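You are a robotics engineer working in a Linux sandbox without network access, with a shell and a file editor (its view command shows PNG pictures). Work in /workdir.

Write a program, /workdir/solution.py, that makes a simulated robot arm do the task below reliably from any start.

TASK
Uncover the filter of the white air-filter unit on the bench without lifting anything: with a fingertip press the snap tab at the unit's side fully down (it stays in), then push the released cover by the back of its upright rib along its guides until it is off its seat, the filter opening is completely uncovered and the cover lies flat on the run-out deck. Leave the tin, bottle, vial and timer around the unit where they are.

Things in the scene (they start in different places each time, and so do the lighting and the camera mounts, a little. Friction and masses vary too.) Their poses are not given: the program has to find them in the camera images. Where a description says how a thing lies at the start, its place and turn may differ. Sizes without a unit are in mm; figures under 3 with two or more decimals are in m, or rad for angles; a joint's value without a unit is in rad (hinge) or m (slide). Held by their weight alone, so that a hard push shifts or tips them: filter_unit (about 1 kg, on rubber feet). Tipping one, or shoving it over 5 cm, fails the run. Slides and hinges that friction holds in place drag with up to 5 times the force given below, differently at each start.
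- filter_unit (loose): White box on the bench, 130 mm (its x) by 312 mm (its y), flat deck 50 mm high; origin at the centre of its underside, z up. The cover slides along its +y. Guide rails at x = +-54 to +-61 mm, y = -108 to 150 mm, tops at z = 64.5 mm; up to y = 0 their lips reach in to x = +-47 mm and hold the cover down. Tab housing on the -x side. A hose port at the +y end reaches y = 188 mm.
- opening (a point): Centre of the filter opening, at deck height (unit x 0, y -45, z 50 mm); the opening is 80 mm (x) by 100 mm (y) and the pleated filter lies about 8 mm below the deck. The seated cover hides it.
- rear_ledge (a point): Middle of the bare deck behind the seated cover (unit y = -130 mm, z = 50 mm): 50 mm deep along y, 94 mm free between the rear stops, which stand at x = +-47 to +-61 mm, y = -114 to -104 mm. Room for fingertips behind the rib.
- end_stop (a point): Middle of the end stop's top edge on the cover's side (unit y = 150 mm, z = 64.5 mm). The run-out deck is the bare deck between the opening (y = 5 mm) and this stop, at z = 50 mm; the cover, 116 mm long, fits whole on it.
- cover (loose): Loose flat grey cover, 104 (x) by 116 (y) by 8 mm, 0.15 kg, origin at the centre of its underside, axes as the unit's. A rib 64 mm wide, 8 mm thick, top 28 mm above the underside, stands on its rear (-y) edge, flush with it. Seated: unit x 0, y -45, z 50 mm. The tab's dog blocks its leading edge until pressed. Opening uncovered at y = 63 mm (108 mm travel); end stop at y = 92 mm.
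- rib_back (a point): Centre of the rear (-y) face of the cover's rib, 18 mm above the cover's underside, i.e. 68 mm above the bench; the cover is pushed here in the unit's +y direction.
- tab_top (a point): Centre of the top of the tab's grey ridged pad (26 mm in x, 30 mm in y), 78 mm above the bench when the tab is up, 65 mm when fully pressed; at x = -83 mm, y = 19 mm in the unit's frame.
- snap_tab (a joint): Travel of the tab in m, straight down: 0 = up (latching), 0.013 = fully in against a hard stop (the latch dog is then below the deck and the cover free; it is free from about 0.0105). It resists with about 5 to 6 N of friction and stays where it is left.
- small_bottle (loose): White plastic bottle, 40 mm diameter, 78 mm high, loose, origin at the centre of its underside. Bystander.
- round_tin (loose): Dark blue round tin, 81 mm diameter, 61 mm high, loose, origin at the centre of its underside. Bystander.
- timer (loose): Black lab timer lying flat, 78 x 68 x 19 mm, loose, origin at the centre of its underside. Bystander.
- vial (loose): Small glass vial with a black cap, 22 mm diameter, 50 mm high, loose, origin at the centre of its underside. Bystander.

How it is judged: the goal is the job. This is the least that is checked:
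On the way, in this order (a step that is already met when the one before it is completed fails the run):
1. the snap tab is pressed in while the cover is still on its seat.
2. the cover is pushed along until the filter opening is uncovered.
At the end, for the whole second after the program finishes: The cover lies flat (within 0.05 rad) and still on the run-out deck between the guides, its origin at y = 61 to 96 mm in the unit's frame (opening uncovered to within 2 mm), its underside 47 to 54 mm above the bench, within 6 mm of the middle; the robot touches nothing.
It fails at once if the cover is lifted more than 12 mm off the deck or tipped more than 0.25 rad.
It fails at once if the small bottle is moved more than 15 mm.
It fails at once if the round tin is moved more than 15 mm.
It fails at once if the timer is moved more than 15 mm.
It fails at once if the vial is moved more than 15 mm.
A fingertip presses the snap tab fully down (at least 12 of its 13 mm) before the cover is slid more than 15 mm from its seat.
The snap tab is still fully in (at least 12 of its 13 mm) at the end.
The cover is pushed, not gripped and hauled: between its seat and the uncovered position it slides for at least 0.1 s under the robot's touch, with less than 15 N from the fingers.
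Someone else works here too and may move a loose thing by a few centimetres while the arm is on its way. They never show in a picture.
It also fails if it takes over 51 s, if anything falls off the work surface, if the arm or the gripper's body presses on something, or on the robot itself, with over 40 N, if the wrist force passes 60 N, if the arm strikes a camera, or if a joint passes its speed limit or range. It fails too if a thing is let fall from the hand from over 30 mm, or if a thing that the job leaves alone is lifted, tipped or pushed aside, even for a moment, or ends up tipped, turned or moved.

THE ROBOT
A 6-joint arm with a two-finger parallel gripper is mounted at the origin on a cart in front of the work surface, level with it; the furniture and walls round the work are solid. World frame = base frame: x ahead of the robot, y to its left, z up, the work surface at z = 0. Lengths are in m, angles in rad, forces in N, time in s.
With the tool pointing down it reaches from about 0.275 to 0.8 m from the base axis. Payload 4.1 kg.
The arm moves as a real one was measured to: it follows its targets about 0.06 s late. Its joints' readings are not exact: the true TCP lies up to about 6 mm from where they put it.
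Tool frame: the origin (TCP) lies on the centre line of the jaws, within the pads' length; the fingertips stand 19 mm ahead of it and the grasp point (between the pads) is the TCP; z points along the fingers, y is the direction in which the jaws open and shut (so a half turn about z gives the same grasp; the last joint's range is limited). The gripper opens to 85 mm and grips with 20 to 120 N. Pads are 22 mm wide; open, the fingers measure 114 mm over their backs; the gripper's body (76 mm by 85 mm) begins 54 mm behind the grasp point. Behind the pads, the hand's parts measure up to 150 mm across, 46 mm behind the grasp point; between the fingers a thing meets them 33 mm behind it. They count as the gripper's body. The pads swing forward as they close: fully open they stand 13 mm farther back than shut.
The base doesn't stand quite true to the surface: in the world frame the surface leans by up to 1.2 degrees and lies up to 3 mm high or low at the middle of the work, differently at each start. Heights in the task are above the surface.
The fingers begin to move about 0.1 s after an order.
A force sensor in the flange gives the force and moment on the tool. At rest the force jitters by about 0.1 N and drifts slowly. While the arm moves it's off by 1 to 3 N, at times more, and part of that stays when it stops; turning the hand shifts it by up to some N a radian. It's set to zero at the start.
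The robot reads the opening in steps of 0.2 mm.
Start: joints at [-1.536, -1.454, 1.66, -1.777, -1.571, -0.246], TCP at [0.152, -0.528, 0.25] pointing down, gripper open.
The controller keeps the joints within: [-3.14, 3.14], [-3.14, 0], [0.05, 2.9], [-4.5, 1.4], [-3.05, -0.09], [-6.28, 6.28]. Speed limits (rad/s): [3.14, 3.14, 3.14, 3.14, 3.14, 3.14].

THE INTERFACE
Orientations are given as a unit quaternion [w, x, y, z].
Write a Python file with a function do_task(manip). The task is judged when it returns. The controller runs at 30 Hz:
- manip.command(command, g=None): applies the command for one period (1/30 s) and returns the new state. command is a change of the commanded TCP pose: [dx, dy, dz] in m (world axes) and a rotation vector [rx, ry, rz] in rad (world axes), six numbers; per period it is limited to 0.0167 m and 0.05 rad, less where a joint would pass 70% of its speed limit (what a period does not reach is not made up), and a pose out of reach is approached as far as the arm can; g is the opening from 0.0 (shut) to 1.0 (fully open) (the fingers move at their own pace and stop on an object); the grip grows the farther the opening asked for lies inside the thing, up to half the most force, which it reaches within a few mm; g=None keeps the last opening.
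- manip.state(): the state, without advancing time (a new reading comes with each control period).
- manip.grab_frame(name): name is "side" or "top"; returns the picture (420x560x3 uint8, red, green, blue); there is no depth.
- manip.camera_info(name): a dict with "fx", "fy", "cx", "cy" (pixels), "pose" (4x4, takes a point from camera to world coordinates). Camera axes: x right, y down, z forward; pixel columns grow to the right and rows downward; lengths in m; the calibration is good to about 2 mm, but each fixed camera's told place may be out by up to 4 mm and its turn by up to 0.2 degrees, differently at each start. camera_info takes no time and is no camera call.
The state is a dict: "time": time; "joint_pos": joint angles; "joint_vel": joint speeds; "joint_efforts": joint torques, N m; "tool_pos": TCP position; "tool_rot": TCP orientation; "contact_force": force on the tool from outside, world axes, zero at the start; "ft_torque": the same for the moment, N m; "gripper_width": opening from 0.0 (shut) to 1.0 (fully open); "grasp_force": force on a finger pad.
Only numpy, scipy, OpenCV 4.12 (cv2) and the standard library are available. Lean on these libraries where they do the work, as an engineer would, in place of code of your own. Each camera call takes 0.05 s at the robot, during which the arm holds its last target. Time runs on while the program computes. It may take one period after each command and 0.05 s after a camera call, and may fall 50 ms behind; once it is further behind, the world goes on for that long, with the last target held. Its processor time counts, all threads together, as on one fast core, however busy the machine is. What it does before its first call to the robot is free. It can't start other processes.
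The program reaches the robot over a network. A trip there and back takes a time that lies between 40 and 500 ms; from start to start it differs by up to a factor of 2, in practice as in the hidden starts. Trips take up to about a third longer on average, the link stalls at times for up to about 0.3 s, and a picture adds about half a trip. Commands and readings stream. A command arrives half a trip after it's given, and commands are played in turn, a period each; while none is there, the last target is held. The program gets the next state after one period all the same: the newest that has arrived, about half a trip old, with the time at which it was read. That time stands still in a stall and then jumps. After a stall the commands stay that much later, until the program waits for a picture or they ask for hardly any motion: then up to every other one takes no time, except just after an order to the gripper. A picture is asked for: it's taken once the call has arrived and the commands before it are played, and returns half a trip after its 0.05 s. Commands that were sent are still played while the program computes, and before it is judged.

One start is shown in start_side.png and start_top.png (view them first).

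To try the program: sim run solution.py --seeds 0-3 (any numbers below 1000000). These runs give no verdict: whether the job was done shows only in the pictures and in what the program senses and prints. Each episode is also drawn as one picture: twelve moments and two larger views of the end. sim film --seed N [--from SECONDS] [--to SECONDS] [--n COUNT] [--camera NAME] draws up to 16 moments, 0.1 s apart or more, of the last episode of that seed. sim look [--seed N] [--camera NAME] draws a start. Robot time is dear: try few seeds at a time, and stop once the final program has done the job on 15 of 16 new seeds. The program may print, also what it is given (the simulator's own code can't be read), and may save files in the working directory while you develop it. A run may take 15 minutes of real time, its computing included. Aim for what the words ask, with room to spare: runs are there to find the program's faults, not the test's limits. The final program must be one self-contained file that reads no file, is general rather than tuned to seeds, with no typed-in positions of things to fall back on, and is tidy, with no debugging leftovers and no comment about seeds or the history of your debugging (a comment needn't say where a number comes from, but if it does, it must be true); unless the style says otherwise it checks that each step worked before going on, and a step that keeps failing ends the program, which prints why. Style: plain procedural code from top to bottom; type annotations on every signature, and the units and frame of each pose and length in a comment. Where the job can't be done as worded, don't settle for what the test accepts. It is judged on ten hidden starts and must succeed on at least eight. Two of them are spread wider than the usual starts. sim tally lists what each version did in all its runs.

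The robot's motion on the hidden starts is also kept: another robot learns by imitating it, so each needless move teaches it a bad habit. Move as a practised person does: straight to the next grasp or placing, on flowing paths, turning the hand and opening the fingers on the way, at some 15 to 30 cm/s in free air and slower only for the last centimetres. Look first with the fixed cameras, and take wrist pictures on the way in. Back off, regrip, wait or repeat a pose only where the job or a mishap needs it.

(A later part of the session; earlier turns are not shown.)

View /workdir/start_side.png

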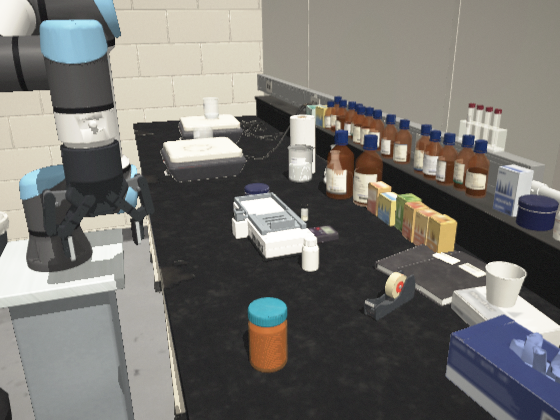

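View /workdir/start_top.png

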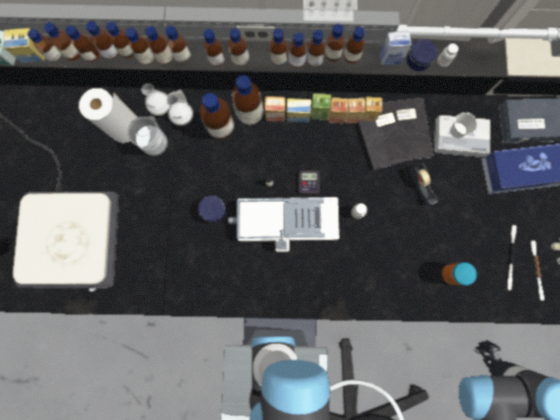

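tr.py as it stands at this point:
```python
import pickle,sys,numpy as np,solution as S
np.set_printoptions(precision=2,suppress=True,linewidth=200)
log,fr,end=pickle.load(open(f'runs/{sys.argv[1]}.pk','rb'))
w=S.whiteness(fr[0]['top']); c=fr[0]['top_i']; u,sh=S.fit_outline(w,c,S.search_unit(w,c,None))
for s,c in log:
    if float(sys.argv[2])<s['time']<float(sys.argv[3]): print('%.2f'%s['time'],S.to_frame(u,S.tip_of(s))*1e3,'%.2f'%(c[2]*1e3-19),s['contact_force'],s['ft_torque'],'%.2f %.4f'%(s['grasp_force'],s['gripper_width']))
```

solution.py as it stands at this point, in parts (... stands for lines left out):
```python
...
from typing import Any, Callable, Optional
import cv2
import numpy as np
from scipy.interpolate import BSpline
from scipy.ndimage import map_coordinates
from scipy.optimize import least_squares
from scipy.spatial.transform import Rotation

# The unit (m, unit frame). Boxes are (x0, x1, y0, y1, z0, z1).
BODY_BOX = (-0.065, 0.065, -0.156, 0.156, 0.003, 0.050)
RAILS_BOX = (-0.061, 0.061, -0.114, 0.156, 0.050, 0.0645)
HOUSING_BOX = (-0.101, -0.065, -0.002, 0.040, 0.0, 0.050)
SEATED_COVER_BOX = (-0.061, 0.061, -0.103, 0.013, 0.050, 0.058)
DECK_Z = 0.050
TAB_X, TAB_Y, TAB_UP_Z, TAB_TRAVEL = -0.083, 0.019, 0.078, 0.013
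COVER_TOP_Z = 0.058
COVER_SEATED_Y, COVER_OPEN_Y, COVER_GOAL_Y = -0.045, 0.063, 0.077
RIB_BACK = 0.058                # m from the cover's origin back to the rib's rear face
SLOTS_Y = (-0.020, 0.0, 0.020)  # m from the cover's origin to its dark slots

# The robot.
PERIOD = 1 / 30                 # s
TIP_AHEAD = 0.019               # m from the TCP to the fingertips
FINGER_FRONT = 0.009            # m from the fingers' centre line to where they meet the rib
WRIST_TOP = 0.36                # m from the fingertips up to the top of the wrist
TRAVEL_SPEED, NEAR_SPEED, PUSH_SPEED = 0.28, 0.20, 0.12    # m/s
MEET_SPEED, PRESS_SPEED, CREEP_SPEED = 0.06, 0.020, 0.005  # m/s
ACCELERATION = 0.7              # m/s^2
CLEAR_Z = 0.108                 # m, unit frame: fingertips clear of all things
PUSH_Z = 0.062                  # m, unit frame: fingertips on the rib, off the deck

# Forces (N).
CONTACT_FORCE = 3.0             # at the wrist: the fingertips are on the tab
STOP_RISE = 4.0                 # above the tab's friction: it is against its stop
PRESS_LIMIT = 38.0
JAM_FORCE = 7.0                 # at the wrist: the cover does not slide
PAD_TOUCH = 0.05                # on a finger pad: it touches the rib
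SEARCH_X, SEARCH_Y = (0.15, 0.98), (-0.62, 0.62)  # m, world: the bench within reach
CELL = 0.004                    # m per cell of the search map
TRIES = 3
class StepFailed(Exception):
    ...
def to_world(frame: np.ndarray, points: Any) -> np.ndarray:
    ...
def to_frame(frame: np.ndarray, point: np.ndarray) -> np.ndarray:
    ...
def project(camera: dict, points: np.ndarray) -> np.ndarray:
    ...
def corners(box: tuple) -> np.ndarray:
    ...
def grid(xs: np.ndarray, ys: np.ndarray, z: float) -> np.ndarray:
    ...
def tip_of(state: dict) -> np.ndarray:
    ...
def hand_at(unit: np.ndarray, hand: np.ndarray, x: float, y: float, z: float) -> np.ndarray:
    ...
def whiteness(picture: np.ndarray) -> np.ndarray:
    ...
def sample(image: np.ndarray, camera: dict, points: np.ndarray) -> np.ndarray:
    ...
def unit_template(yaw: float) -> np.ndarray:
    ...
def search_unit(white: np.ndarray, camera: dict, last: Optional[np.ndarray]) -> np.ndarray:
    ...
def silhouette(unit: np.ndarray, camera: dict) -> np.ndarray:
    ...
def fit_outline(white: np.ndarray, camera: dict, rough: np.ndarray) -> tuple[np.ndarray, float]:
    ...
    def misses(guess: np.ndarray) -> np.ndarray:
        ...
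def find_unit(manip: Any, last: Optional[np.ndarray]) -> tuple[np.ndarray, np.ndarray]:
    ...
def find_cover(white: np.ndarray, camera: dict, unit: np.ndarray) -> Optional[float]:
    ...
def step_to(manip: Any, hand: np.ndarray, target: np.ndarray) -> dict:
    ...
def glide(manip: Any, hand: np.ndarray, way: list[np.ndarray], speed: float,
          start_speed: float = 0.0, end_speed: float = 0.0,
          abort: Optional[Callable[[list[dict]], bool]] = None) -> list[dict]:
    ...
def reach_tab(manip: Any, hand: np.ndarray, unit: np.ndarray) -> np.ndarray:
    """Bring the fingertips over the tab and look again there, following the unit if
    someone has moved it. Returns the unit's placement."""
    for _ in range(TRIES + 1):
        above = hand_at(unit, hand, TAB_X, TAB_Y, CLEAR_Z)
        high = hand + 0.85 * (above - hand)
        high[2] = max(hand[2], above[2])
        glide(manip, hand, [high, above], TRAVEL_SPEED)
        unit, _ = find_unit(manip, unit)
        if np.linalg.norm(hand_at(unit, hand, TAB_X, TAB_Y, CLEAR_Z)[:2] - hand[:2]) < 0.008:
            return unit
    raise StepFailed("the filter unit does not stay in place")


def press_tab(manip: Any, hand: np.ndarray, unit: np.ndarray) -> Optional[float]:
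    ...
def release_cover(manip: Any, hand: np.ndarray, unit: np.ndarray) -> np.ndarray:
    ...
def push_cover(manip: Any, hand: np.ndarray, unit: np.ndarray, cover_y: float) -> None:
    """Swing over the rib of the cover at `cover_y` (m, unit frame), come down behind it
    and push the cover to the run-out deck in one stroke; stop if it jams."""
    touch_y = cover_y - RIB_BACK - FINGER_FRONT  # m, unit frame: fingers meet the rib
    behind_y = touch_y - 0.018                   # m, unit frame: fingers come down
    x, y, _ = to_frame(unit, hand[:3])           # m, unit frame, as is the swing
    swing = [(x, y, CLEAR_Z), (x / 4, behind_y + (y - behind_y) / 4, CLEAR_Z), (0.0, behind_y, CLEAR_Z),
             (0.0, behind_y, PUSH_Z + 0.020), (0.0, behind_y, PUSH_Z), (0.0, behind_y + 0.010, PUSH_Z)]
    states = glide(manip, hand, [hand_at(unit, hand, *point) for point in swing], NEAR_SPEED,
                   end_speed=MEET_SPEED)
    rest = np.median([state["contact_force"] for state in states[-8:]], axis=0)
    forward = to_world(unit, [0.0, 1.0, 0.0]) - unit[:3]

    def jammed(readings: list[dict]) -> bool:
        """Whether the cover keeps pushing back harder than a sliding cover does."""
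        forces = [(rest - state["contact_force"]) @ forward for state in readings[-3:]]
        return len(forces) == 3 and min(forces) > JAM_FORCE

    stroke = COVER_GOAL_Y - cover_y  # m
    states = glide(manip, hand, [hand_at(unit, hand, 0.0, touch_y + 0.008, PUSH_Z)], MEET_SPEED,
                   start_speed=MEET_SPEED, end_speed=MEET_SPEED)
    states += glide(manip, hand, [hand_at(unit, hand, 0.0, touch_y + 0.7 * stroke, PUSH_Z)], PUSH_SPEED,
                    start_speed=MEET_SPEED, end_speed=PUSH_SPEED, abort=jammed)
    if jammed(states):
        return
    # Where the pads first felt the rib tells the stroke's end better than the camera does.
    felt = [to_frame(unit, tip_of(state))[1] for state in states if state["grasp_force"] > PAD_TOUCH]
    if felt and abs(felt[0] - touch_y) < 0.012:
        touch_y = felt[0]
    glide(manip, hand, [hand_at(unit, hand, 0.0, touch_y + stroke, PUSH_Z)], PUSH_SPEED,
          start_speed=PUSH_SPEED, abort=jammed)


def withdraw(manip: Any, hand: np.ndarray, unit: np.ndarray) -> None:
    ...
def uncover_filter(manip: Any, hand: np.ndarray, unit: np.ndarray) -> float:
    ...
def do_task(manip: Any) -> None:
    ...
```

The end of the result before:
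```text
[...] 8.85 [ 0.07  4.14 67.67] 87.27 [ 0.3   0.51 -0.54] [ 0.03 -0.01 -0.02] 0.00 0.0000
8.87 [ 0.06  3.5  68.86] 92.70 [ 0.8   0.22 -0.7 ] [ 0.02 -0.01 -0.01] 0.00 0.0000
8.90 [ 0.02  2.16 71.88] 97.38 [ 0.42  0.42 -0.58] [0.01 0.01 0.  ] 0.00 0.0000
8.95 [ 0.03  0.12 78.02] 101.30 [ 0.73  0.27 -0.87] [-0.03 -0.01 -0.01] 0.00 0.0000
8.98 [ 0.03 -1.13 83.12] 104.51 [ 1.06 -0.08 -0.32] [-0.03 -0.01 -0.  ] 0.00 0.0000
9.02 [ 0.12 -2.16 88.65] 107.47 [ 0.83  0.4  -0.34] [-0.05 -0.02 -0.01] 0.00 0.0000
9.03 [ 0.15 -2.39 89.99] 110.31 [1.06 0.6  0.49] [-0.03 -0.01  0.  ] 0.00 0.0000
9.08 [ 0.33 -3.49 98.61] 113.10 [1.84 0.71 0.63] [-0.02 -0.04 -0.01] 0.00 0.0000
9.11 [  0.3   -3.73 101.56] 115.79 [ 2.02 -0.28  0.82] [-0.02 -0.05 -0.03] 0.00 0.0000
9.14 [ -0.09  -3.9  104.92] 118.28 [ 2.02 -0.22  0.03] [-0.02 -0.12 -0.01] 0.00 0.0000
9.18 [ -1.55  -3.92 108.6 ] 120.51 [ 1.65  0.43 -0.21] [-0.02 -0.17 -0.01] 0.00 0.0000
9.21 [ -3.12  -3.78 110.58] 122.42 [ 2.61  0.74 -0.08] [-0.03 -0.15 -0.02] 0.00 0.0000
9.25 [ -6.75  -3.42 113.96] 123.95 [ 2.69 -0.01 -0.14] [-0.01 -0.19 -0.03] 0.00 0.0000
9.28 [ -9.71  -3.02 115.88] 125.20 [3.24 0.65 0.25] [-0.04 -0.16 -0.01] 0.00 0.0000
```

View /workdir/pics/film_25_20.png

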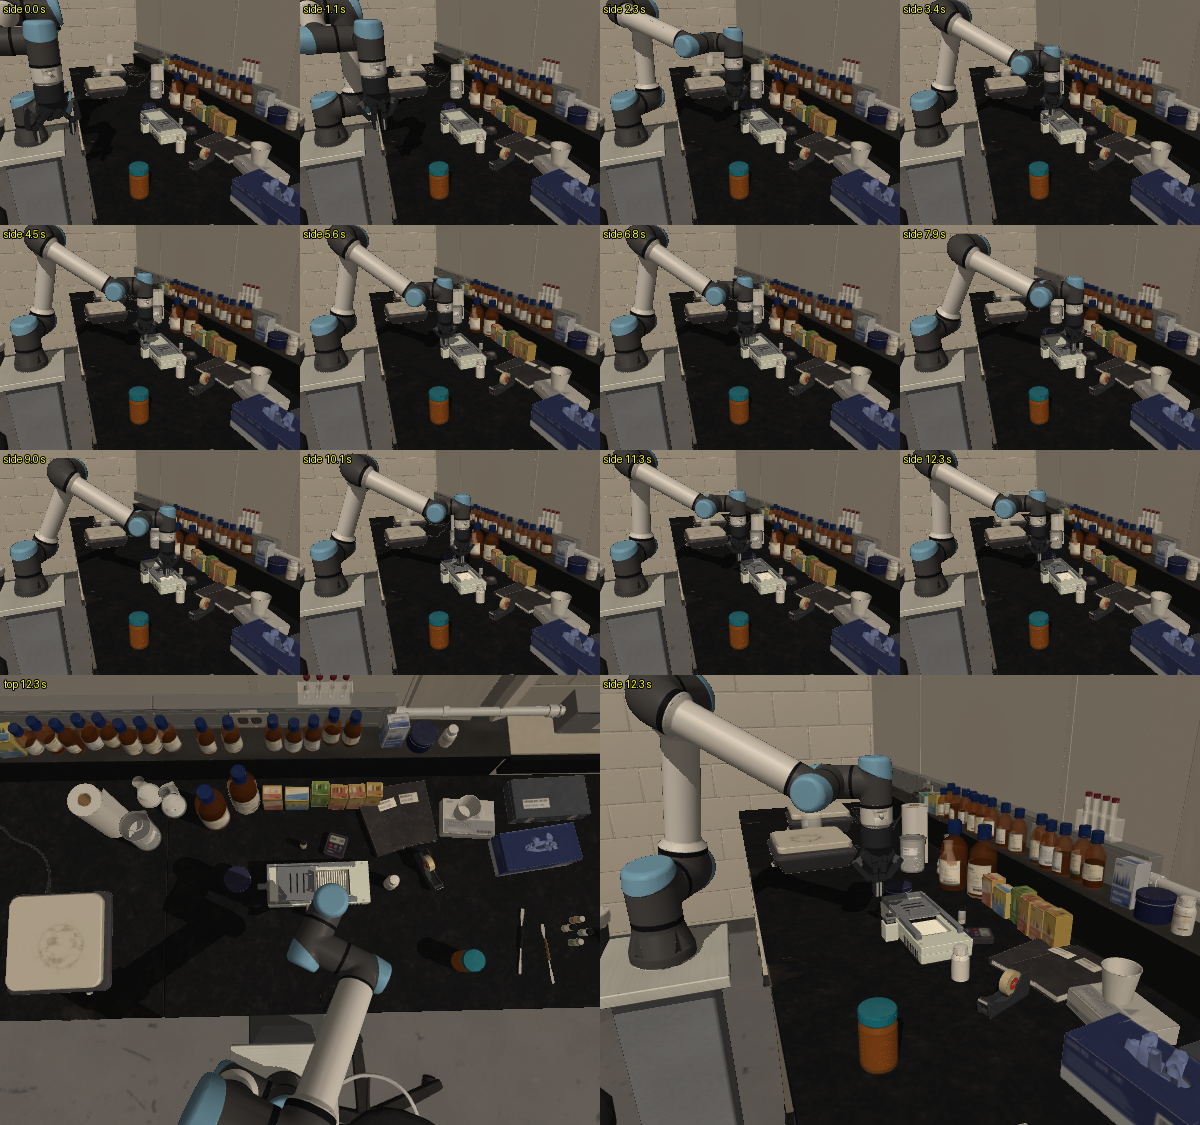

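```bash
cd /workdir; python3 - <<'E'
s=open('solution.py').read()
def rep(a,b):
    global s
    assert s.count(a)==1,a
    s=s.replace(a,b)
rep('''        unit, _ = find_unit(manip, unit)
        if np.linalg.norm(hand_at(unit, hand, TAB_X, TAB_Y, CLEAR_Z)[:2] - hand[:2]) < 0.008:
            return unit
''','''        seen, _ = find_unit(manip, unit)
        if np.linalg.norm(to_world(seen, BODY_ENDS) - to_world(unit, BODY_ENDS), axis=1).max() < MOVED:
            return unit
        unit = seen
''')
rep("DECK_Z = 0.050\n","BODY_ENDS = ((0.0, -0.156, 0.0), (0.0, 0.156, 0.0))\nDECK_Z = 0.050\n")
rep("TRIES = 3\n","MOVED = 0.007                   # m: a smaller shift between two looks is picture noise\nTRIES = 3\n")
rep('''    rest = np.median([state["contact_force"] for state in states[-8:]], axis=0)
''','''    states = states[-8:]
    rest = np.median([state["contact_force"] for state in states], axis=0)
''')
rep("    states = glide(manip, hand, [hand_at(unit, hand, 0.0, touch_y + 0.008, PUSH_Z)], MEET_SPEED,\n                   start","    states += glide(manip, hand, [hand_at(unit, hand, 0.0, touch_y + 0.010, PUSH_Z)], MEET_SPEED,\n                    start")
a=s.index("    # Where the pads first");b=s.index("    glide(manip, hand, [hand_at(unit, hand, 0.0, touch_y + stroke")
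s=s[:a]+'''    # The rib was met between the last free reading and the first with force on the pads:
    # that tells where the stroke must end better than the camera does.
    first = int(np.argmax([state["grasp_force"] > PAD_TOUCH for state in states]))
    if first > 0:
        before, after = (to_frame(unit, tip_of(state))[1] for state in states[first - 1:first + 1])
        touch_y = min(max(touch_y, before), after)
'''+s[b:]
rep('''    """Bring the fingertips over the tab and look again there, following the unit if
    someone has moved it. Returns the unit's placement."""''','''    """Bring the fingertips over the tab and look again there, following the unit if
    someone has moved it. Returns the unit's placement: the given one if it still holds."""''')
open('solution.py','w').write(s)
E
sim run solution.py --seeds 100-107 | grep -v "printed"; sed -n '/^# -* steps/,$p' solution.py
```

```text
seed 100: ran (11.47 s, 0.55 s of it while the program computed)
  peaks (forces smoothed over 0.04 s; joint_speed as a share of its limit): {'wrist_N': 25.25, 'joint_speed': 0.29}
    Filter uncovered: the cover lies at y = 79 mm.
seed 101: ran (12.68 s, 0.88 s of it while the program computed)
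  peaks (forces smoothed over 0.04 s; joint_speed as a share of its limit): {'wrist_N': 15.77, 'joint_speed': 0.25}
    Filter uncovered: the cover lies at y = 80 mm.
seed 102: ran (11.92 s, 0.83 s of it while the program computed)
  peaks (forces smoothed over 0.04 s; joint_speed as a share of its limit): {'wrist_N': 21.3, 'joint_speed': 0.29}
    Filter uncovered: the cover lies at y = 78 mm.
seed 103: ran (12.0 s, 0.84 s of it while the program computed)
  peaks (forces smoothed over 0.04 s; joint_speed as a share of its limit): {'wrist_N': 44.87, 'joint_speed': 0.2}
    Filter uncovered: the cover lies at y = 80 mm.
seed 104: ran (12.12 s, 0.47 s of it while the program computed)
  peaks (forces smoothed over 0.04 s; joint_speed as a share of its limit): {'wrist_N': 20.03, 'joint_speed': 0.27}
    Filter uncovered: the cover lies at y = 77 mm.
seed 105: ran (12.86 s, 1.13 s of it while the program computed)
  peaks (forces smoothed over 0.04 s; joint_speed as a share of its limit): {'wrist_N': 22.35, 'joint_speed': 0.3}
    Filter uncovered: the cover lies at y = 78 mm.
seed 106: ran (11.87 s, 0.06 s of it while the program computed)
  peaks (forces smoothed over 0.04 s; joint_speed as a share of its limit): {'wrist_N': 29.89, 'joint_speed': 0.27}
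    Filter uncovered: the cover lies at y = 74 mm.
seed 107: ran (11.07 s, 0.05 s of it while the program computed)
  peaks (forces smoothed over 0.04 s; joint_speed as a share of its limit): {'wrist_N': 26.63, 'joint_speed': 0.25}
    Filter uncovered: the cover lies at y = 76 mm.
seed 100 drawn, picture: /workdir/pics/film_34_100.png
seed 101 drawn, picture: /workdir/pics/film_34_101.png
seed 102 drawn, picture: /workdir/pics/film_34_102.png
seed 103 drawn, picture: /workdir/pics/film_34_103.png
seed 104 drawn, picture: /workdir/pics/film_34_104.png
seed 105 drawn, picture: /workdir/pics/film_34_105.png
seed 106 drawn, picture: /workdir/pics/film_34_106.png
seed 107 drawn, picture: /workdir/pics/film_34_107.png
8 run
# ------------------------------------------------------------------- steps

def reach_tab(manip: Any, hand: np.ndarray, unit: np.ndarray) -> np.ndarray:
    """Bring the fingertips over the tab and look again there, following the unit if
    someone has moved it. Returns the unit's placement: the given one if it still holds."""
    for _ in range(TRIES + 1):
        above = hand_at(unit, hand, TAB_X, TAB_Y, CLEAR_Z)
        high = hand + 0.85 * (above - hand)
        high[2] = max(hand[2], above[2])
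        glide(manip, hand, [high, above], TRAVEL_SPEED)
        seen, _ = find_unit(manip, unit)
        if np.linalg.norm(to_world(seen, BODY_ENDS) - to_world(unit, BODY_ENDS), axis=1).max() < MOVED:
            return unit
        unit = seen
    raise StepFailed("the filter unit does not stay in place")


def press_tab(manip: Any, hand: np.ndarray, unit: np.ndarray) -> Optional[float]:
    """Press the tab until its hard stop is felt. Returns the fingertips' height there
    (m, world), or None if the tab was not felt to travel to its stop."""
    rest = manip.state()["contact_force"][2]
    free_z = unit[2] + TAB_UP_Z + 0.013  # m, world: the last height without contact
    glide(manip, hand, [hand_at(unit, hand, TAB_X, TAB_Y, free_z - unit[2])], NEAR_SPEED,
          end_speed=PRESS_SPEED)
    drag = []  # N, felt while the tab slides
    for _ in range(int(8.0 / PERIOD)):
        state = manip.state()
        z, force = tip_of(state)[2], state["contact_force"][2] - rest  # m, world; N
        if force < CONTACT_FORCE:
            free_z, drag = z, []
        travel = free_z - z  # m; the tab may start a little way in
        well_in = travel > TAB_TRAVEL / 2
        if force > PRESS_LIMIT or (well_in and drag and force > np.median(drag) + STOP_RISE):
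            return float(z) if well_in else None
        if z < unit[2] + DECK_Z:
            return None
        if travel > 0.0015:
            drag.append(force)
        # The stop is stiff and the readings come late: creep wherever something hard may
        # be near, and never command more than `lead` (m) beyond the last reading.
        creep_below = (free_z if drag else unit[2] + TAB_UP_Z) - 0.010  # m, world
        speed, lead = (PRESS_SPEED, 0.006) if hand[2] > creep_below else (CREEP_SPEED, 0.002)
        drop = np.clip(hand[2] - (z - lead), 0.0, speed * PERIOD)
        step_to(manip, hand, hand - [0.0, 0.0, drop, 0.0])
    return None


def release_cover(manip: Any, hand: np.ndarray, unit: np.ndarray) -> np.ndarray:
    """Press the tab fully in. Returns the unit's placement, with its height as felt."""
    for _ in range(TRIES):
        unit = reach_tab(manip, hand, unit)
        stop_z = press_tab(manip, hand, unit)
        if stop_z is not None:
            unit[2] = stop_z - (TAB_UP_Z - TAB_TRAVEL)
            return unit
        glide(manip, hand, [hand_at(unit, hand, TAB_X, TAB_Y, CLEAR_Z)], NEAR_SPEED)
    raise StepFailed("the snap tab was not felt to go down to its stop")


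def push_cover(manip: Any, hand: np.ndarray, unit: np.ndarray, cover_y: float) -> None:
    """Swing over the rib of the cover at `cover_y` (m, unit frame), come down behind it
    and push the cover to the run-out deck in one stroke; stop if it jams."""
    touch_y = cover_y - RIB_BACK - FINGER_FRONT  # m, unit frame: fingers meet the rib
    behind_y = touch_y - 0.018                   # m, unit frame: fingers come down
    x, y, _ = to_frame(unit, hand[:3])           # m, unit frame, as is the swing
    swing = [(x, y, CLEAR_Z), (x / 4, behind_y + (y - behind_y) / 4, CLEAR_Z), (0.0, behind_y, CLEAR_Z),
             (0.0, behind_y, PUSH_Z + 0.020), (0.0, behind_y, PUSH_Z), (0.0, behind_y + 0.010, PUSH_Z)]
    states = glide(manip, hand, [hand_at(unit, hand, *point) for point in swing], NEAR_SPEED,
                   end_speed=MEET_SPEED)
    states = states[-8:]
    rest = np.median([state["contact_force"] for state in states], axis=0)
    forward = to_world(unit, [0.0, 1.0, 0.0]) - unit[:3]

    def jammed(readings: list[dict]) -> bool:
        """Whether the cover keeps pushing back harder than a sliding cover does."""
        forces = [(rest - state["contact_force"]) @ forward for state in readings[-3:]]
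        return len(forces) == 3 and min(forces) > JAM_FORCE

    stroke = COVER_GOAL_Y - cover_y  # m
    states += glide(manip, hand, [hand_at(unit, hand, 0.0, touch_y + 0.010, PUSH_Z)], MEET_SPEED,
                    start_speed=MEET_SPEED, end_speed=MEET_SPEED)
    states += glide(manip, hand, [hand_at(unit, hand, 0.0, touch_y + 0.7 * stroke, PUSH_Z)], PUSH_SPEED,
                    start_speed=MEET_SPEED, end_speed=PUSH_SPEED, abort=jammed)
    if jammed(states):
        return
    # The rib was met between the last free reading and the first with force on the pads:
    # that tells where the stroke must end better than the camera does.
    first = int(np.argmax([state["grasp_force"] > PAD_TOUCH for state in states]))
    if first > 0:
        before, after = (to_frame(unit, tip_of(state))[1] for state in states[first - 1:first + 1])
        touch_y = min(max(touch_y, before), after)
    glide(manip, hand, [hand_at(unit, hand, 0.0, touch_y + stroke, PUSH_Z)], PUSH_SPEED,
          start_speed=PUSH_SPEED, abort=jammed)


def withdraw(manip: Any, hand: np.ndarray, unit: np.ndarray) -> None:
    """Come away from the rib and up, to where the wrist does not hide the run-out deck."""
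    eye = np.asarray(manip.camera_info("top")["pose"])[:3, 3]  # m, world
    hidden = to_world(unit, [-0.040, -0.030, DECK_Z])          # m, world: may be hidden
    height = CLEAR_Z + 0.020                                   # m, unit frame
    wrist = hidden + (eye - hidden) * (height + WRIST_TOP - DECK_Z) / (eye[2] - hidden[2])
    end_x, end_y, _ = to_frame(unit, wrist)
    x, y, z = to_frame(unit, hand[:3])  # m, unit frame, as is the way
    way = [(x, y - 0.008, z + 0.010), (x, y - 0.012, height), (end_x, end_y, height)]
    glide(manip, hand, [hand_at(unit, hand, *point) for point in way], NEAR_SPEED)


def uncover_filter(manip: Any, hand: np.ndarray, unit: np.ndarray) -> float:
    """Push the cover until it is seen past the opening. Returns its y (m, unit frame)."""
    cover_y = COVER_SEATED_Y
    for _ in range(TRIES):
        push_cover(manip, hand, unit, cover_y)
        withdraw(manip, hand, unit)
        seen, white = find_unit(manip, unit)
        cover_y = find_cover(white, manip.camera_info("top"), seen)
        if cover_y is None:
            raise StepFailed("the cover is not to be seen after the push")
        if cover_y > COVER_OPEN_Y + 0.002:
            return cover_y
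        unit = np.array([seen[0], seen[1], unit[2], seen[3]])
    raise StepFailed(f"the cover sticks at y = {cover_y * 1000:.0f} mm")


def do_task(manip: Any) -> None:
    """Find the unit, press its tab, push its cover open and check the result."""
    state = manip.state()
    jaws = Rotation.from_quat(state["tool_rot"], scalar_first=True).apply([0.0, 1.0, 0.0])
    hand = np.append(tip_of(state), np.arctan2(jaws[1], jaws[0]))
    try:
        unit, _ = find_unit(manip, None)
        unit = release_cover(manip, hand, unit)
        cover_y = uncover_filter(manip, hand, unit)
        print(f"Filter uncovered: the cover lies at y = {cover_y * 1000:.0f} mm.")
    except StepFailed as reason:
        print(f"Stopped: {reason}.")
```

```bash
cd /workdir; sed -i 's/^TRIES = 3$/TRIES = 3\n\ncv2.setNumThreads(1)  # the pictures are small, and idle threads cost robot time/' solution.py; cat solution.py wrap.txt > dev.py; sim run dev.py --seeds 103; python3 rep.py 1; f=$(ls -t runs | head -1); python3 tr.py ${f%.pk} 3.6 6.3
```

```text
seed 103: ran (11.65 s, 0.2 s of it while the program computed)
  peaks (forces smoothed over 0.04 s; joint_speed as a share of its limit): {'wrist_N': 29.74, 'joint_speed': 0.2}
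  printed:
    Filter uncovered: the cover lies at y = 80 mm.
    0.3402 t 9.9333
seed 103 drawn, picture: /workdir/pics/film_35_103.png
1 run
runs/0.3402.pk
   t=0.1 [ 491.2 -135.1    0.   273.4] share 0.96 cover -45
   t=2.8 [ 0.1 -0.3  0.   0.7] share 0.82 cover -44
   t=9.9 [-0.1  0.2  0.  -0.7] share 0.80 cover 80
   t=-1.0 [ 0.  -0.1  0.   0.2] share 0.79 cover 80
   press t 4.3-5.6 z0 73.9 slide 12.0 total 13.1 drag 12.1 peakFz 27.8
   push t 7.5-8.8 y -116.1..5.8 z 58.6 pad max 0.15 min 0.06 Fxy spread 2.2
3.62 [-83.    19.01  86.66] 83.57 [ 0.41 -0.22  0.6 ] [-0.02 -0.    0.02] 0.00 0.0000
3.67 [-82.99  18.99  85.85] 82.90 [ 0.38 -0.18 -0.05] [-0.01  0.    0.01] 0.00 0.0000
3.70 [-83.    19.01  85.18] 82.23 [-0.09 -0.04  0.15] [-0.    0.02 -0.01] 0.00 0.0000
3.73 [-83.01  19.    84.5 ] 81.57 [ 0.14 -0.16  0.04] [-0.    0.01  0.  ] 0.00 0.0000
3.77 [-83.    19.    83.85] 80.90 [ 0.27 -0.32 -0.24] [-0.    0.01  0.01] 0.00 0.0000
3.80 [-83.    18.99  83.18] 80.23 [ 0.58  0.09 -0.03] [-0.02 -0.01  0.  ] 0.00 0.0000
3.83 [-82.99  18.99  82.54] 79.57 [0.02 0.13 0.22] [-0.    0.01 -0.02] 0.00 0.0000
3.87 [-82.98  19.01  81.85] 78.90 [-0.17 -0.15  0.23] [-0.01  0.01  0.  ] 0.00 0.0000
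3.90 [-83.    18.97  81.2 ] 78.23 [-0.09 -0.17  0.01] [0.   0.   0.01] 0.00 0.0000
3.93 [-82.99  18.99  80.52] 77.57 [ 0.42 -0.37  0.39] [-0.01 -0.    0.01] 0.00 0.0000
3.97 [-83.    19.    79.84] 76.90 [ 0.09 -0.11  0.41] [-0.02 -0.01  0.01] 0.00 0.0000
4.00 [-83.    18.98  79.19] 76.23 [ 0.08 -0.28 -0.09] [-0.   -0.   -0.01] 0.00 0.0000
4.03 [-83.01  18.99  78.52] 75.57 [-0.04 -0.19 -0.19] [ 0.   -0.01 -0.01] 0.00 0.0000
4.07 [-83.01  18.98  77.83] 74.90 [-0.3   0.35 -0.22] [ 0.01  0.01 -0.  ] 0.00 0.0000
4.10 [-83.    18.98  77.18] 74.23 [-0.19  0.09 -0.18] [-0.    0.02  0.02] 0.00 0.0000
4.12 [-83.01  19.    76.67] 73.57 [ 0.04 -0.08  0.39] [ 0.    0.02 -0.  ] 0.00 0.0000
4.15 [-83.    19.    76.18] 72.90 [ 0.01 -0.34  0.42] [-0.01  0.    0.01] 0.00 0.0000
4.20 [-83.    19.    75.18] 72.23 [-0.02 -0.17  0.18] [-0.    0.01 -0.01] 0.00 0.0000
4.23 [-83.01  19.    74.5 ] 71.57 [-0.12 -0.14  0.39] [-0.    0.02 -0.01] 0.00 0.0000
4.27 [-82.96  18.96  73.89] 70.90 [-2.52  2.26 12.45] [ 0.64  0.74 -0.01] 5.95 0.0000
4.30 [-82.91  18.91  73.41] 70.23 [-4.6   3.45 12.39] [ 0.94  1.22 -0.01] 6.05 0.0000
4.33 [-82.9   18.92  72.82] 69.57 [-4.76  3.14 12.3 ] [ 0.91  1.21 -0.02] 6.07 0.0000
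4.36 [-82.88  18.89  72.37] 68.90 [-4.72  3.25 12.3 ] [ 0.89  1.23 -0.01] 6.08 0.0000
4.40 [-82.87  18.89  71.58] 68.23 [-4.47  3.03 12.47] [0.92 1.22 0.  ] 6.09 0.0000
4.42 [-82.88  18.9   71.08] 67.57 [-4.45  3.45 12.51] [ 0.93  1.2  -0.01] 6.09 0.0000
4.47 [-82.88  18.9   70.24] 66.90 [-4.32  3.2  12.24] [0.91 1.18 0.02] 6.09 0.0000
4.50 [-82.87  18.91  69.57] 66.23 [-4.06  3.   11.95] [ 0.92  1.17 -0.  ] 6.09 0.0000
4.52 [-82.86  18.88  69.27] 65.57 [-4.07  2.94 11.94] [ 0.9   1.14 -0.  ] 6.10 0.0000
4.57 [-82.85  18.87  68.28] 64.90 [-4.23  3.12 12.45] [ 0.92  1.15 -0.01] 6.10 0.0000
4.60 [-82.86  18.91  67.59] 64.23 [-4.22  3.16 12.28] [ 0.92  1.14 -0.01] 6.10 0.0000
4.63 [-82.84  18.89  66.95] 64.23 [-3.9   3.51 12.26] [0.9  1.13 0.  ] 6.10 0.0000
4.66 [-82.85  18.89  66.45] 64.23 [-4.12  3.29 12.16] [0.91 1.11 0.02] 6.10 0.0000
4.70 [-82.84  18.9   65.6 ] 64.23 [-3.75  3.06 12.1 ] [0.92 1.1  0.01] 6.10 0.0000
4.73 [-82.86  18.91  64.99] 64.07 [-3.27  2.79 11.46] [ 0.84  0.93 -0.  ] 6.03 0.0000
4.77 [-82.84  18.92  64.7 ] 63.90 [-3.31  2.73 11.55] [0.8  0.9  0.03] 5.91 0.0000
4.80 [-82.84  18.9   64.62] 63.73 [-3.48  3.01 11.56] [ 0.85  0.95 -0.  ] 5.86 0.0000
4.82 [-82.85  18.89  64.63] 63.57 [-3.32  2.98 11.62] [ 0.87  0.96 -0.01] 5.85 0.0000
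4.87 [-82.83  18.9   64.5 ] 63.40 [-3.9   3.12 11.91] [0.91 1.04 0.  ] 5.89 0.0000
4.89 [-82.85  18.89  64.4 ] 63.23 [-3.85  3.07 11.7 ] [ 0.89  1.03 -0.  ] 5.90 0.0000
4.92 [-82.83  18.91  64.26] 63.07 [-3.97  3.12 11.53] [ 0.89  1.03 -0.  ] 5.91 0.0000
4.96 [-82.84  18.89  64.09] 62.90 [-3.85  2.87 11.67] [0.89 1.01 0.01] 5.91 0.0000
5.00 [-82.83  18.89  63.89] 62.73 [-3.75  3.25 11.73] [ 0.9   1.01 -0.  ] 5.91 0.0000
5.03 [-82.83  18.9   63.71] 62.57 [-3.87  2.99 11.75] [0.9  1.   0.01] 5.91 0.0000
5.07 [-82.82  18.88  63.56] 62.40 [-3.71  2.71 11.72] [0.88 1.   0.01] 5.91 0.0000
5.10 [-82.84  18.9   63.38] 62.23 [-3.84  2.84 11.83] [0.88 0.99 0.01] 5.91 0.0000
5.13 [-82.83  18.89  63.22] 62.07 [-3.8   3.04 11.54] [ 0.88  0.98 -0.01] 5.91 0.0000
5.16 [-82.81  18.92  63.09] 61.90 [-3.53  2.95 11.6 ] [ 0.89  0.99 -0.  ] 5.91 0.0000
5.20 [-82.84  18.89  62.88] 61.73 [-3.42  2.87 11.89] [ 0.89  0.97 -0.01] 5.91 0.0000
5.22 [-82.83  18.89  62.75] 61.57 [-3.56  3.29 11.46] [ 0.89  0.97 -0.01] 5.91 0.0000
5.26 [-82.84  18.9   62.58] 61.40 [-3.24  3.05 11.66] [0.89 0.98 0.01] 5.91 0.0000
5.29 [-82.81  18.9   62.43] 61.23 [-3.3   3.07 11.82] [0.88 0.98 0.03] 5.91 0.0000
5.33 [-82.82  18.88  62.23] 61.07 [-3.54  3.36 12.06] [0.89 0.98 0.01] 5.91 0.0000
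5.36 [-82.82  18.89  62.1 ] 60.90 [-3.56  3.27 11.88] [ 0.91  0.98 -0.01] 5.91 0.0000
5.40 [-82.82  18.89  61.91] 60.73 [-3.53  3.24 11.76] [0.88 0.99 0.02] 5.91 0.0000
5.43 [-82.82  18.89  61.72] 60.57 [-3.87  3.56 13.93] [ 0.97  1.05 -0.01] 7.03 0.0000
5.46 [-82.77  18.85  61.67] 60.40 [-5.27  4.65 17.62] [1.24 1.44 0.01] 8.77 0.0000
5.50 [-82.76  18.83  61.55] 61.32 [-6.98  5.71 22.01] [1.59 1.94 0.  ] 11.00 0.0000
5.53 [-82.73  18.8   61.5 ] 62.23 [-8.43  6.66 25.3 ] [ 1.83  2.3  -0.02] 12.66 0.0000
5.56 [-82.71  18.78  61.45] 63.92 [-9.26  6.91 27.78] [ 2.02  2.55 -0.01] 13.89 0.0000
5.60 [-82.7   18.79  61.46] 66.53 [-9.29  7.   26.36] [1.98 2.53 0.01] 13.36 0.0000
5.61 [-82.73  18.79  61.51] 69.94 [-8.33  6.56 22.29] [ 1.74  2.29 -0.01] 11.26 0.0000
5.61 [-82.73  18.79  61.51] 74.02 [-8.33  6.56 22.29] [ 1.74  2.29 -0.01] 11.26 0.0000
5.61 [-82.73  18.79  61.51] 78.66 [-8.33  6.56 22.29] [ 1.74  2.29 -0.01] 11.26 0.0000
5.61 [-82.73  18.79  61.51] 83.22 [-8.33  6.56 22.29] [ 1.74  2.29 -0.01] 11.26 0.0000
5.61 [-82.73  18.79  61.51] 87.34 [-8.33  6.56 22.29] [ 1.74  2.29 -0.01] 11.26 0.0000
5.61 [-82.73  18.79  61.51] 91.04 [-8.33  6.56 22.29] [ 1.74  2.29 -0.01] 11.26 0.0000
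5.83 [-82.76  18.59  66.68] 94.37 [-0.1   0.05  0.04] [-0.    0.02 -0.02] 0.00 0.0000
5.87 [-82.8   18.64  66.64] 97.30 [-0.01  0.34  0.01] [-0.02  0.01 -0.01] 0.00 0.0000
5.90 [-82.85  18.71  66.59] 99.77 [-0.15 -0.16 -0.57] [-0.01 -0.03  0.01] 0.00 0.0000
5.93 [-82.92  18.73  67.51] 101.63 [-0.52  0.92 -1.94] [0.05 0.05 0.01] 0.00 0.0000
5.97 [-82.77  18.41  70.17] 102.97 [-0.38  0.73 -1.29] [ 0.07  0.04 -0.01] 0.00 0.0000
6.00 [-82.21  17.46  74.09] 103.86 [-0.15  0.62 -1.34] [0.06 0.06 0.  ] 0.00 0.0000
6.03 [-81.53  16.3   77.48] 104.40 [-0.11 -0.09 -0.65] [ 0.07  0.04 -0.  ] 0.00 0.0000
6.05 [-80.66  14.81  80.94] 104.65 [-0.72  0.33  0.5 ] [ 0.06  0.04 -0.01] 0.00 0.0000
6.10 [-78.38  10.83  87.47] 104.67 [-0.2   0.4   0.08] [0.08 0.03 0.01] 0.00 0.0000
6.13 [-76.5    7.49  91.2 ] 104.67 [-0.89  0.75  0.35] [0.07 0.08 0.  ] 0.00 0.0000
6.17 [-74.28   3.51  94.6 ] 104.67 [-0.74  0.46  0.3 ] [0.08 0.1  0.01] 0.00 0.0000
6.20 [-71.68  -1.15  97.54] 104.67 [-1.14  1.28  0.47] [ 0.09  0.08 -0.01] 0.00 0.0000
6.23 [-68.75  -6.4  100.01] 104.67 [-0.69  0.15  0.48] [0.04 0.06 0.01] 0.00 0.0000
6.27 [-65.68 -11.92 101.88] 104.67 [-0.85  0.33  0.68] [ 0.03 -0.   -0.01] 0.00 0.0000
```

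```bash
cd /workdir; python3 - <<'E'
s=open('solution.py').read()
def rep(a,b):
    global s
    assert s.count(a)==1,a
    s=s.replace(a,b)
rep('''        speed, lead = (PRESS_SPEED, 0.006) if hand[2] > creep_below else (CREEP_SPEED, 0.002)
''','''        if hand[2] > creep_below:
            speed, lead = PRESS_SPEED, 0.006
        else:
            speed, lead = CREEP_SPEED, 0.0009 + max(force, 0.0) / ARM_STIFFNESS
''')
rep("ACCELERATION = 0.7              # m/s^2\n","ACCELERATION = 0.7              # m/s^2\nARM_STIFFNESS = 25e3            # N/m, between commanded and measured height\n")
rep("    states = states[-8:]\n","    states = states[-8:]  # behind the rib, touching nothing\n")
open('solution.py','w').write(s)
E
sim run solution.py --seeds 200-207 | grep -v "printed\|drawn"; sim run solution.py --seeds 208-215 | grep -v "printed\|drawn"; sim tally
python3 - <<'E'
import cv2,glob,numpy as np
T=[]
for k in range(200,216):
    im=cv2.imread(glob.glob(f'/workdir/pics/film_*_{k}.png')[-1]); T.append(cv2.resize(im[675+120:675+300,160:440],None,fx=1.7,fy=1.7,interpolation=cv2.INTER_CUBIC))
cv2.imwrite('/workdir/v.png',np.vstack([np.hstack(T[i:i+4]) for i in range(0,16,4)]))
E
```

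View /workdir/v.png

```text
seed 200: ran (12.17 s, 0.33 s of it while the program computed)
  peaks (forces smoothed over 0.04 s; joint_speed as a share of its limit): {'wrist_N': 21.81, 'joint_speed': 0.28}
    Filter uncovered: the cover lies at y = 78 mm.
seed 201: ran (11.66 s, 0.37 s of it while the program computed)
  peaks (forces smoothed over 0.04 s; joint_speed as a share of its limit): {'wrist_N': 22.98, 'joint_speed': 0.23}
    Filter uncovered: the cover lies at y = 77 mm.
seed 202: ran (11.22 s, 0.28 s of it while the program computed)
  peaks (forces smoothed over 0.04 s; joint_speed as a share of its limit): {'wrist_N': 27.22, 'joint_speed': 0.24}
    Filter uncovered: the cover lies at y = 78 mm.
seed 203: ran (12.09 s, 0.08 s of it while the program computed)
  peaks (forces smoothed over 0.04 s; joint_speed as a share of its limit): {'wrist_N': 16.81, 'joint_speed': 0.25}
    Filter uncovered: the cover lies at y = 79 mm.
seed 204: ran (11.92 s, 0.05 s of it while the program computed)
  peaks (forces smoothed over 0.04 s; joint_speed as a share of its limit): {'wrist_N': 24.61, 'joint_speed': 0.3}
    Filter uncovered: the cover lies at y = 77 mm.
seed 205: ran (10.82 s, 0.09 s of it while the program computed)
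  peaks (forces smoothed over 0.04 s; joint_speed as a share of its limit): {'wrist_N': 23.12, 'joint_speed': 0.27}
    Filter uncovered: the cover lies at y = 79 mm.
seed 206: ran (12.26 s, 0.19 s of it while the program computed)
  peaks (forces smoothed over 0.04 s; joint_speed as a share of its limit): {'wrist_N': 25.48, 'joint_speed': 0.25}
    Filter uncovered: the cover lies at y = 79 mm.
seed 207: ran (11.65 s, 0.1 s of it while the program computed)
  peaks (forces smoothed over 0.04 s; joint_speed as a share of its limit): {'wrist_N': 18.12, 'joint_speed': 0.24}
    Filter uncovered: the cover lies at y = 81 mm.
8 run
seed 208: ran (11.79 s, 0.11 s of it while the program computed)
  peaks (forces smoothed over 0.04 s; joint_speed as a share of its limit): {'wrist_N': 24.51, 'joint_speed': 0.25}
    Filter uncovered: the cover lies at y = 76 mm.
seed 209: ran (12.52 s, 0.12 s of it while the program computed)
  peaks (forces smoothed over 0.04 s; joint_speed as a share of its limit): {'wrist_N': 25.59, 'joint_speed': 0.29}
    Filter uncovered: the cover lies at y = 76 mm.
seed 210: ran (11.34 s, 0.05 s of it while the program computed)
  peaks (forces smoothed over 0.04 s; joint_speed as a share of its limit): {'wrist_N': 28.35, 'joint_speed': 0.25}
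    Filter uncovered: the cover lies at y = 76 mm.
seed 211: ran (12.15 s, 0.19 s of it while the program computed)
  peaks (forces smoothed over 0.04 s; joint_speed as a share of its limit): {'wrist_N': 24.23, 'joint_speed': 0.24}
    Filter uncovered: the cover lies at y = 77 mm.
seed 212: ran (11.4 s, 0.14 s of it while the program computed)
  peaks (forces smoothed over 0.04 s; joint_speed as a share of its limit): {'wrist_N': 23.45, 'joint_speed': 0.24}
    Filter uncovered: the cover lies at y = 78 mm.
seed 213: ran (11.47 s, 0.21 s of it while the program computed)
  peaks (forces smoothed over 0.04 s; joint_speed as a share of its limit): {'wrist_N': 20.06, 'joint_speed': 0.27}
    Filter uncovered: the cover lies at y = 78 mm.
seed 214: ran (12.05 s, 0.21 s of it while the program computed)
  peaks (forces smoothed over 0.04 s; joint_speed as a share of its limit): {'wrist_N': 19.03, 'joint_speed': 0.21}
    Filter uncovered: the cover lies at y = 80 mm.
seed 215: ran (11.25 s, 0.28 s of it while the program computed)
  peaks (forces smoothed over 0.04 s; joint_speed as a share of its limit): {'wrist_N': 24.65, 'joint_speed': 0.2}
    Filter uncovered: the cover lies at y = 79 mm.
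8 run
version 1, cap.py: 4 runs, on seeds 0-3; peak wrist force 0 N, highest fall 0 mm, largest shift of a thing to be left alone 0 mm
version 2, exp.py: 3 runs, on seeds 4-6; peak wrist force 58 N, highest fall 0 mm, largest shift of a thing to be left alone 0 mm
version 3, dev.py: 6 runs, on seeds 7-12; peak wrist force 36 N, highest fall 0 mm, largest shift of a thing to be left alone 0 mm
version 4, probe.py: 2 runs, on seeds 9,12; peak wrist force 25 N, highest fall 0 mm, largest shift of a thing to be left alone 0 mm
version 5, dev.py: 9 runs, on seeds 11,13-20; peak wrist force 29 N, highest fall 0 mm, largest shift of a thing to be left alone 0 mm
version 6, fake.py: 2 runs, on seeds 20-21; peak wrist force 25 N, highest fall 0 mm, largest shift of a thing to be left alone 0 mm
version 7, solution.py: 8 runs, on seeds 100-107; peak wrist force 45 N, highest fall 0 mm, largest shift of a thing to be left alone 0 mm
version 8, dev.py: 1 runs, on seeds 103; peak wrist force 30 N, highest fall 0 mm, largest shift of a thing to be left alone 0 mm
version 9, solution.py as it stands: 16 runs, on seeds 200-215; peak wrist force 28 N, highest fall 0 mm, largest shift of a thing to be left alone 0 mm
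```

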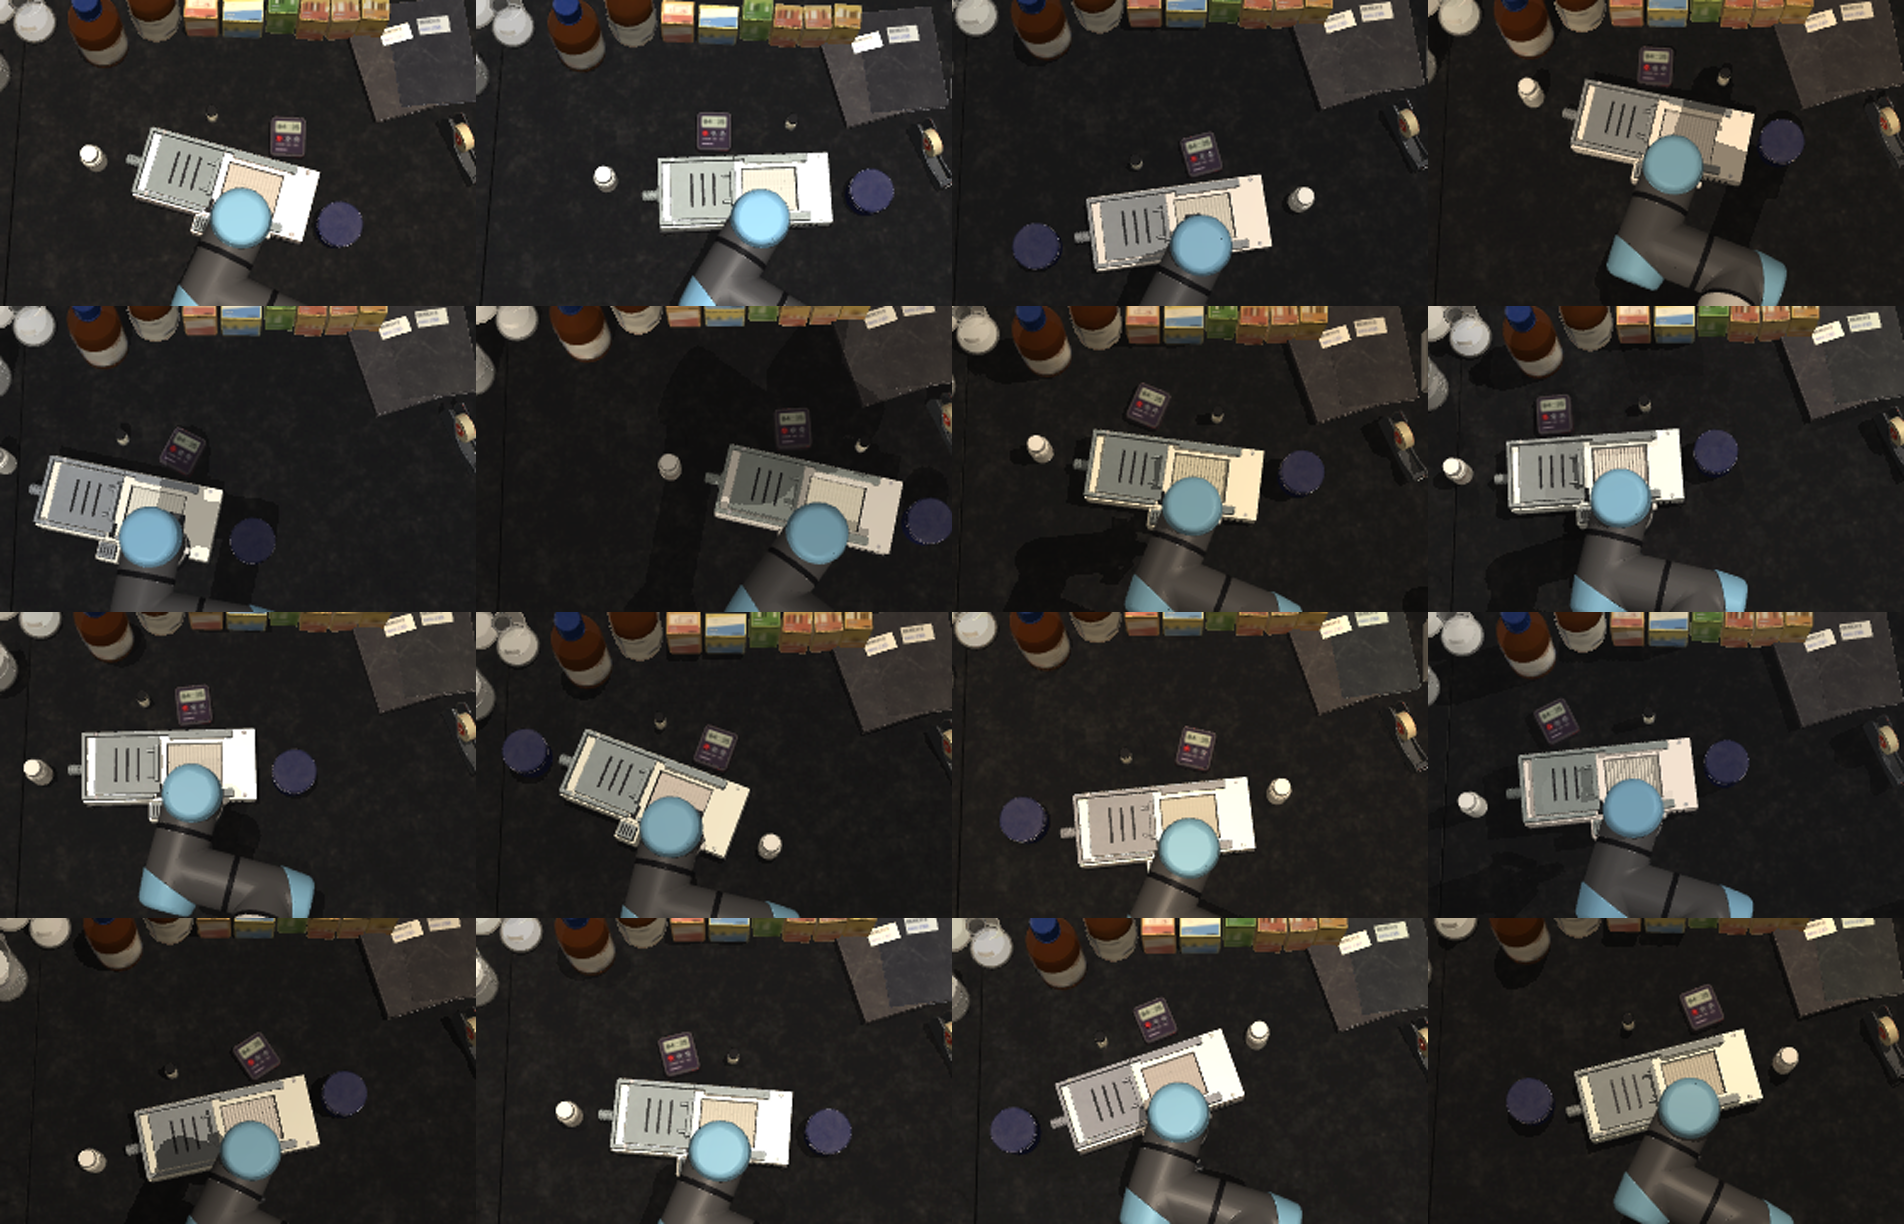

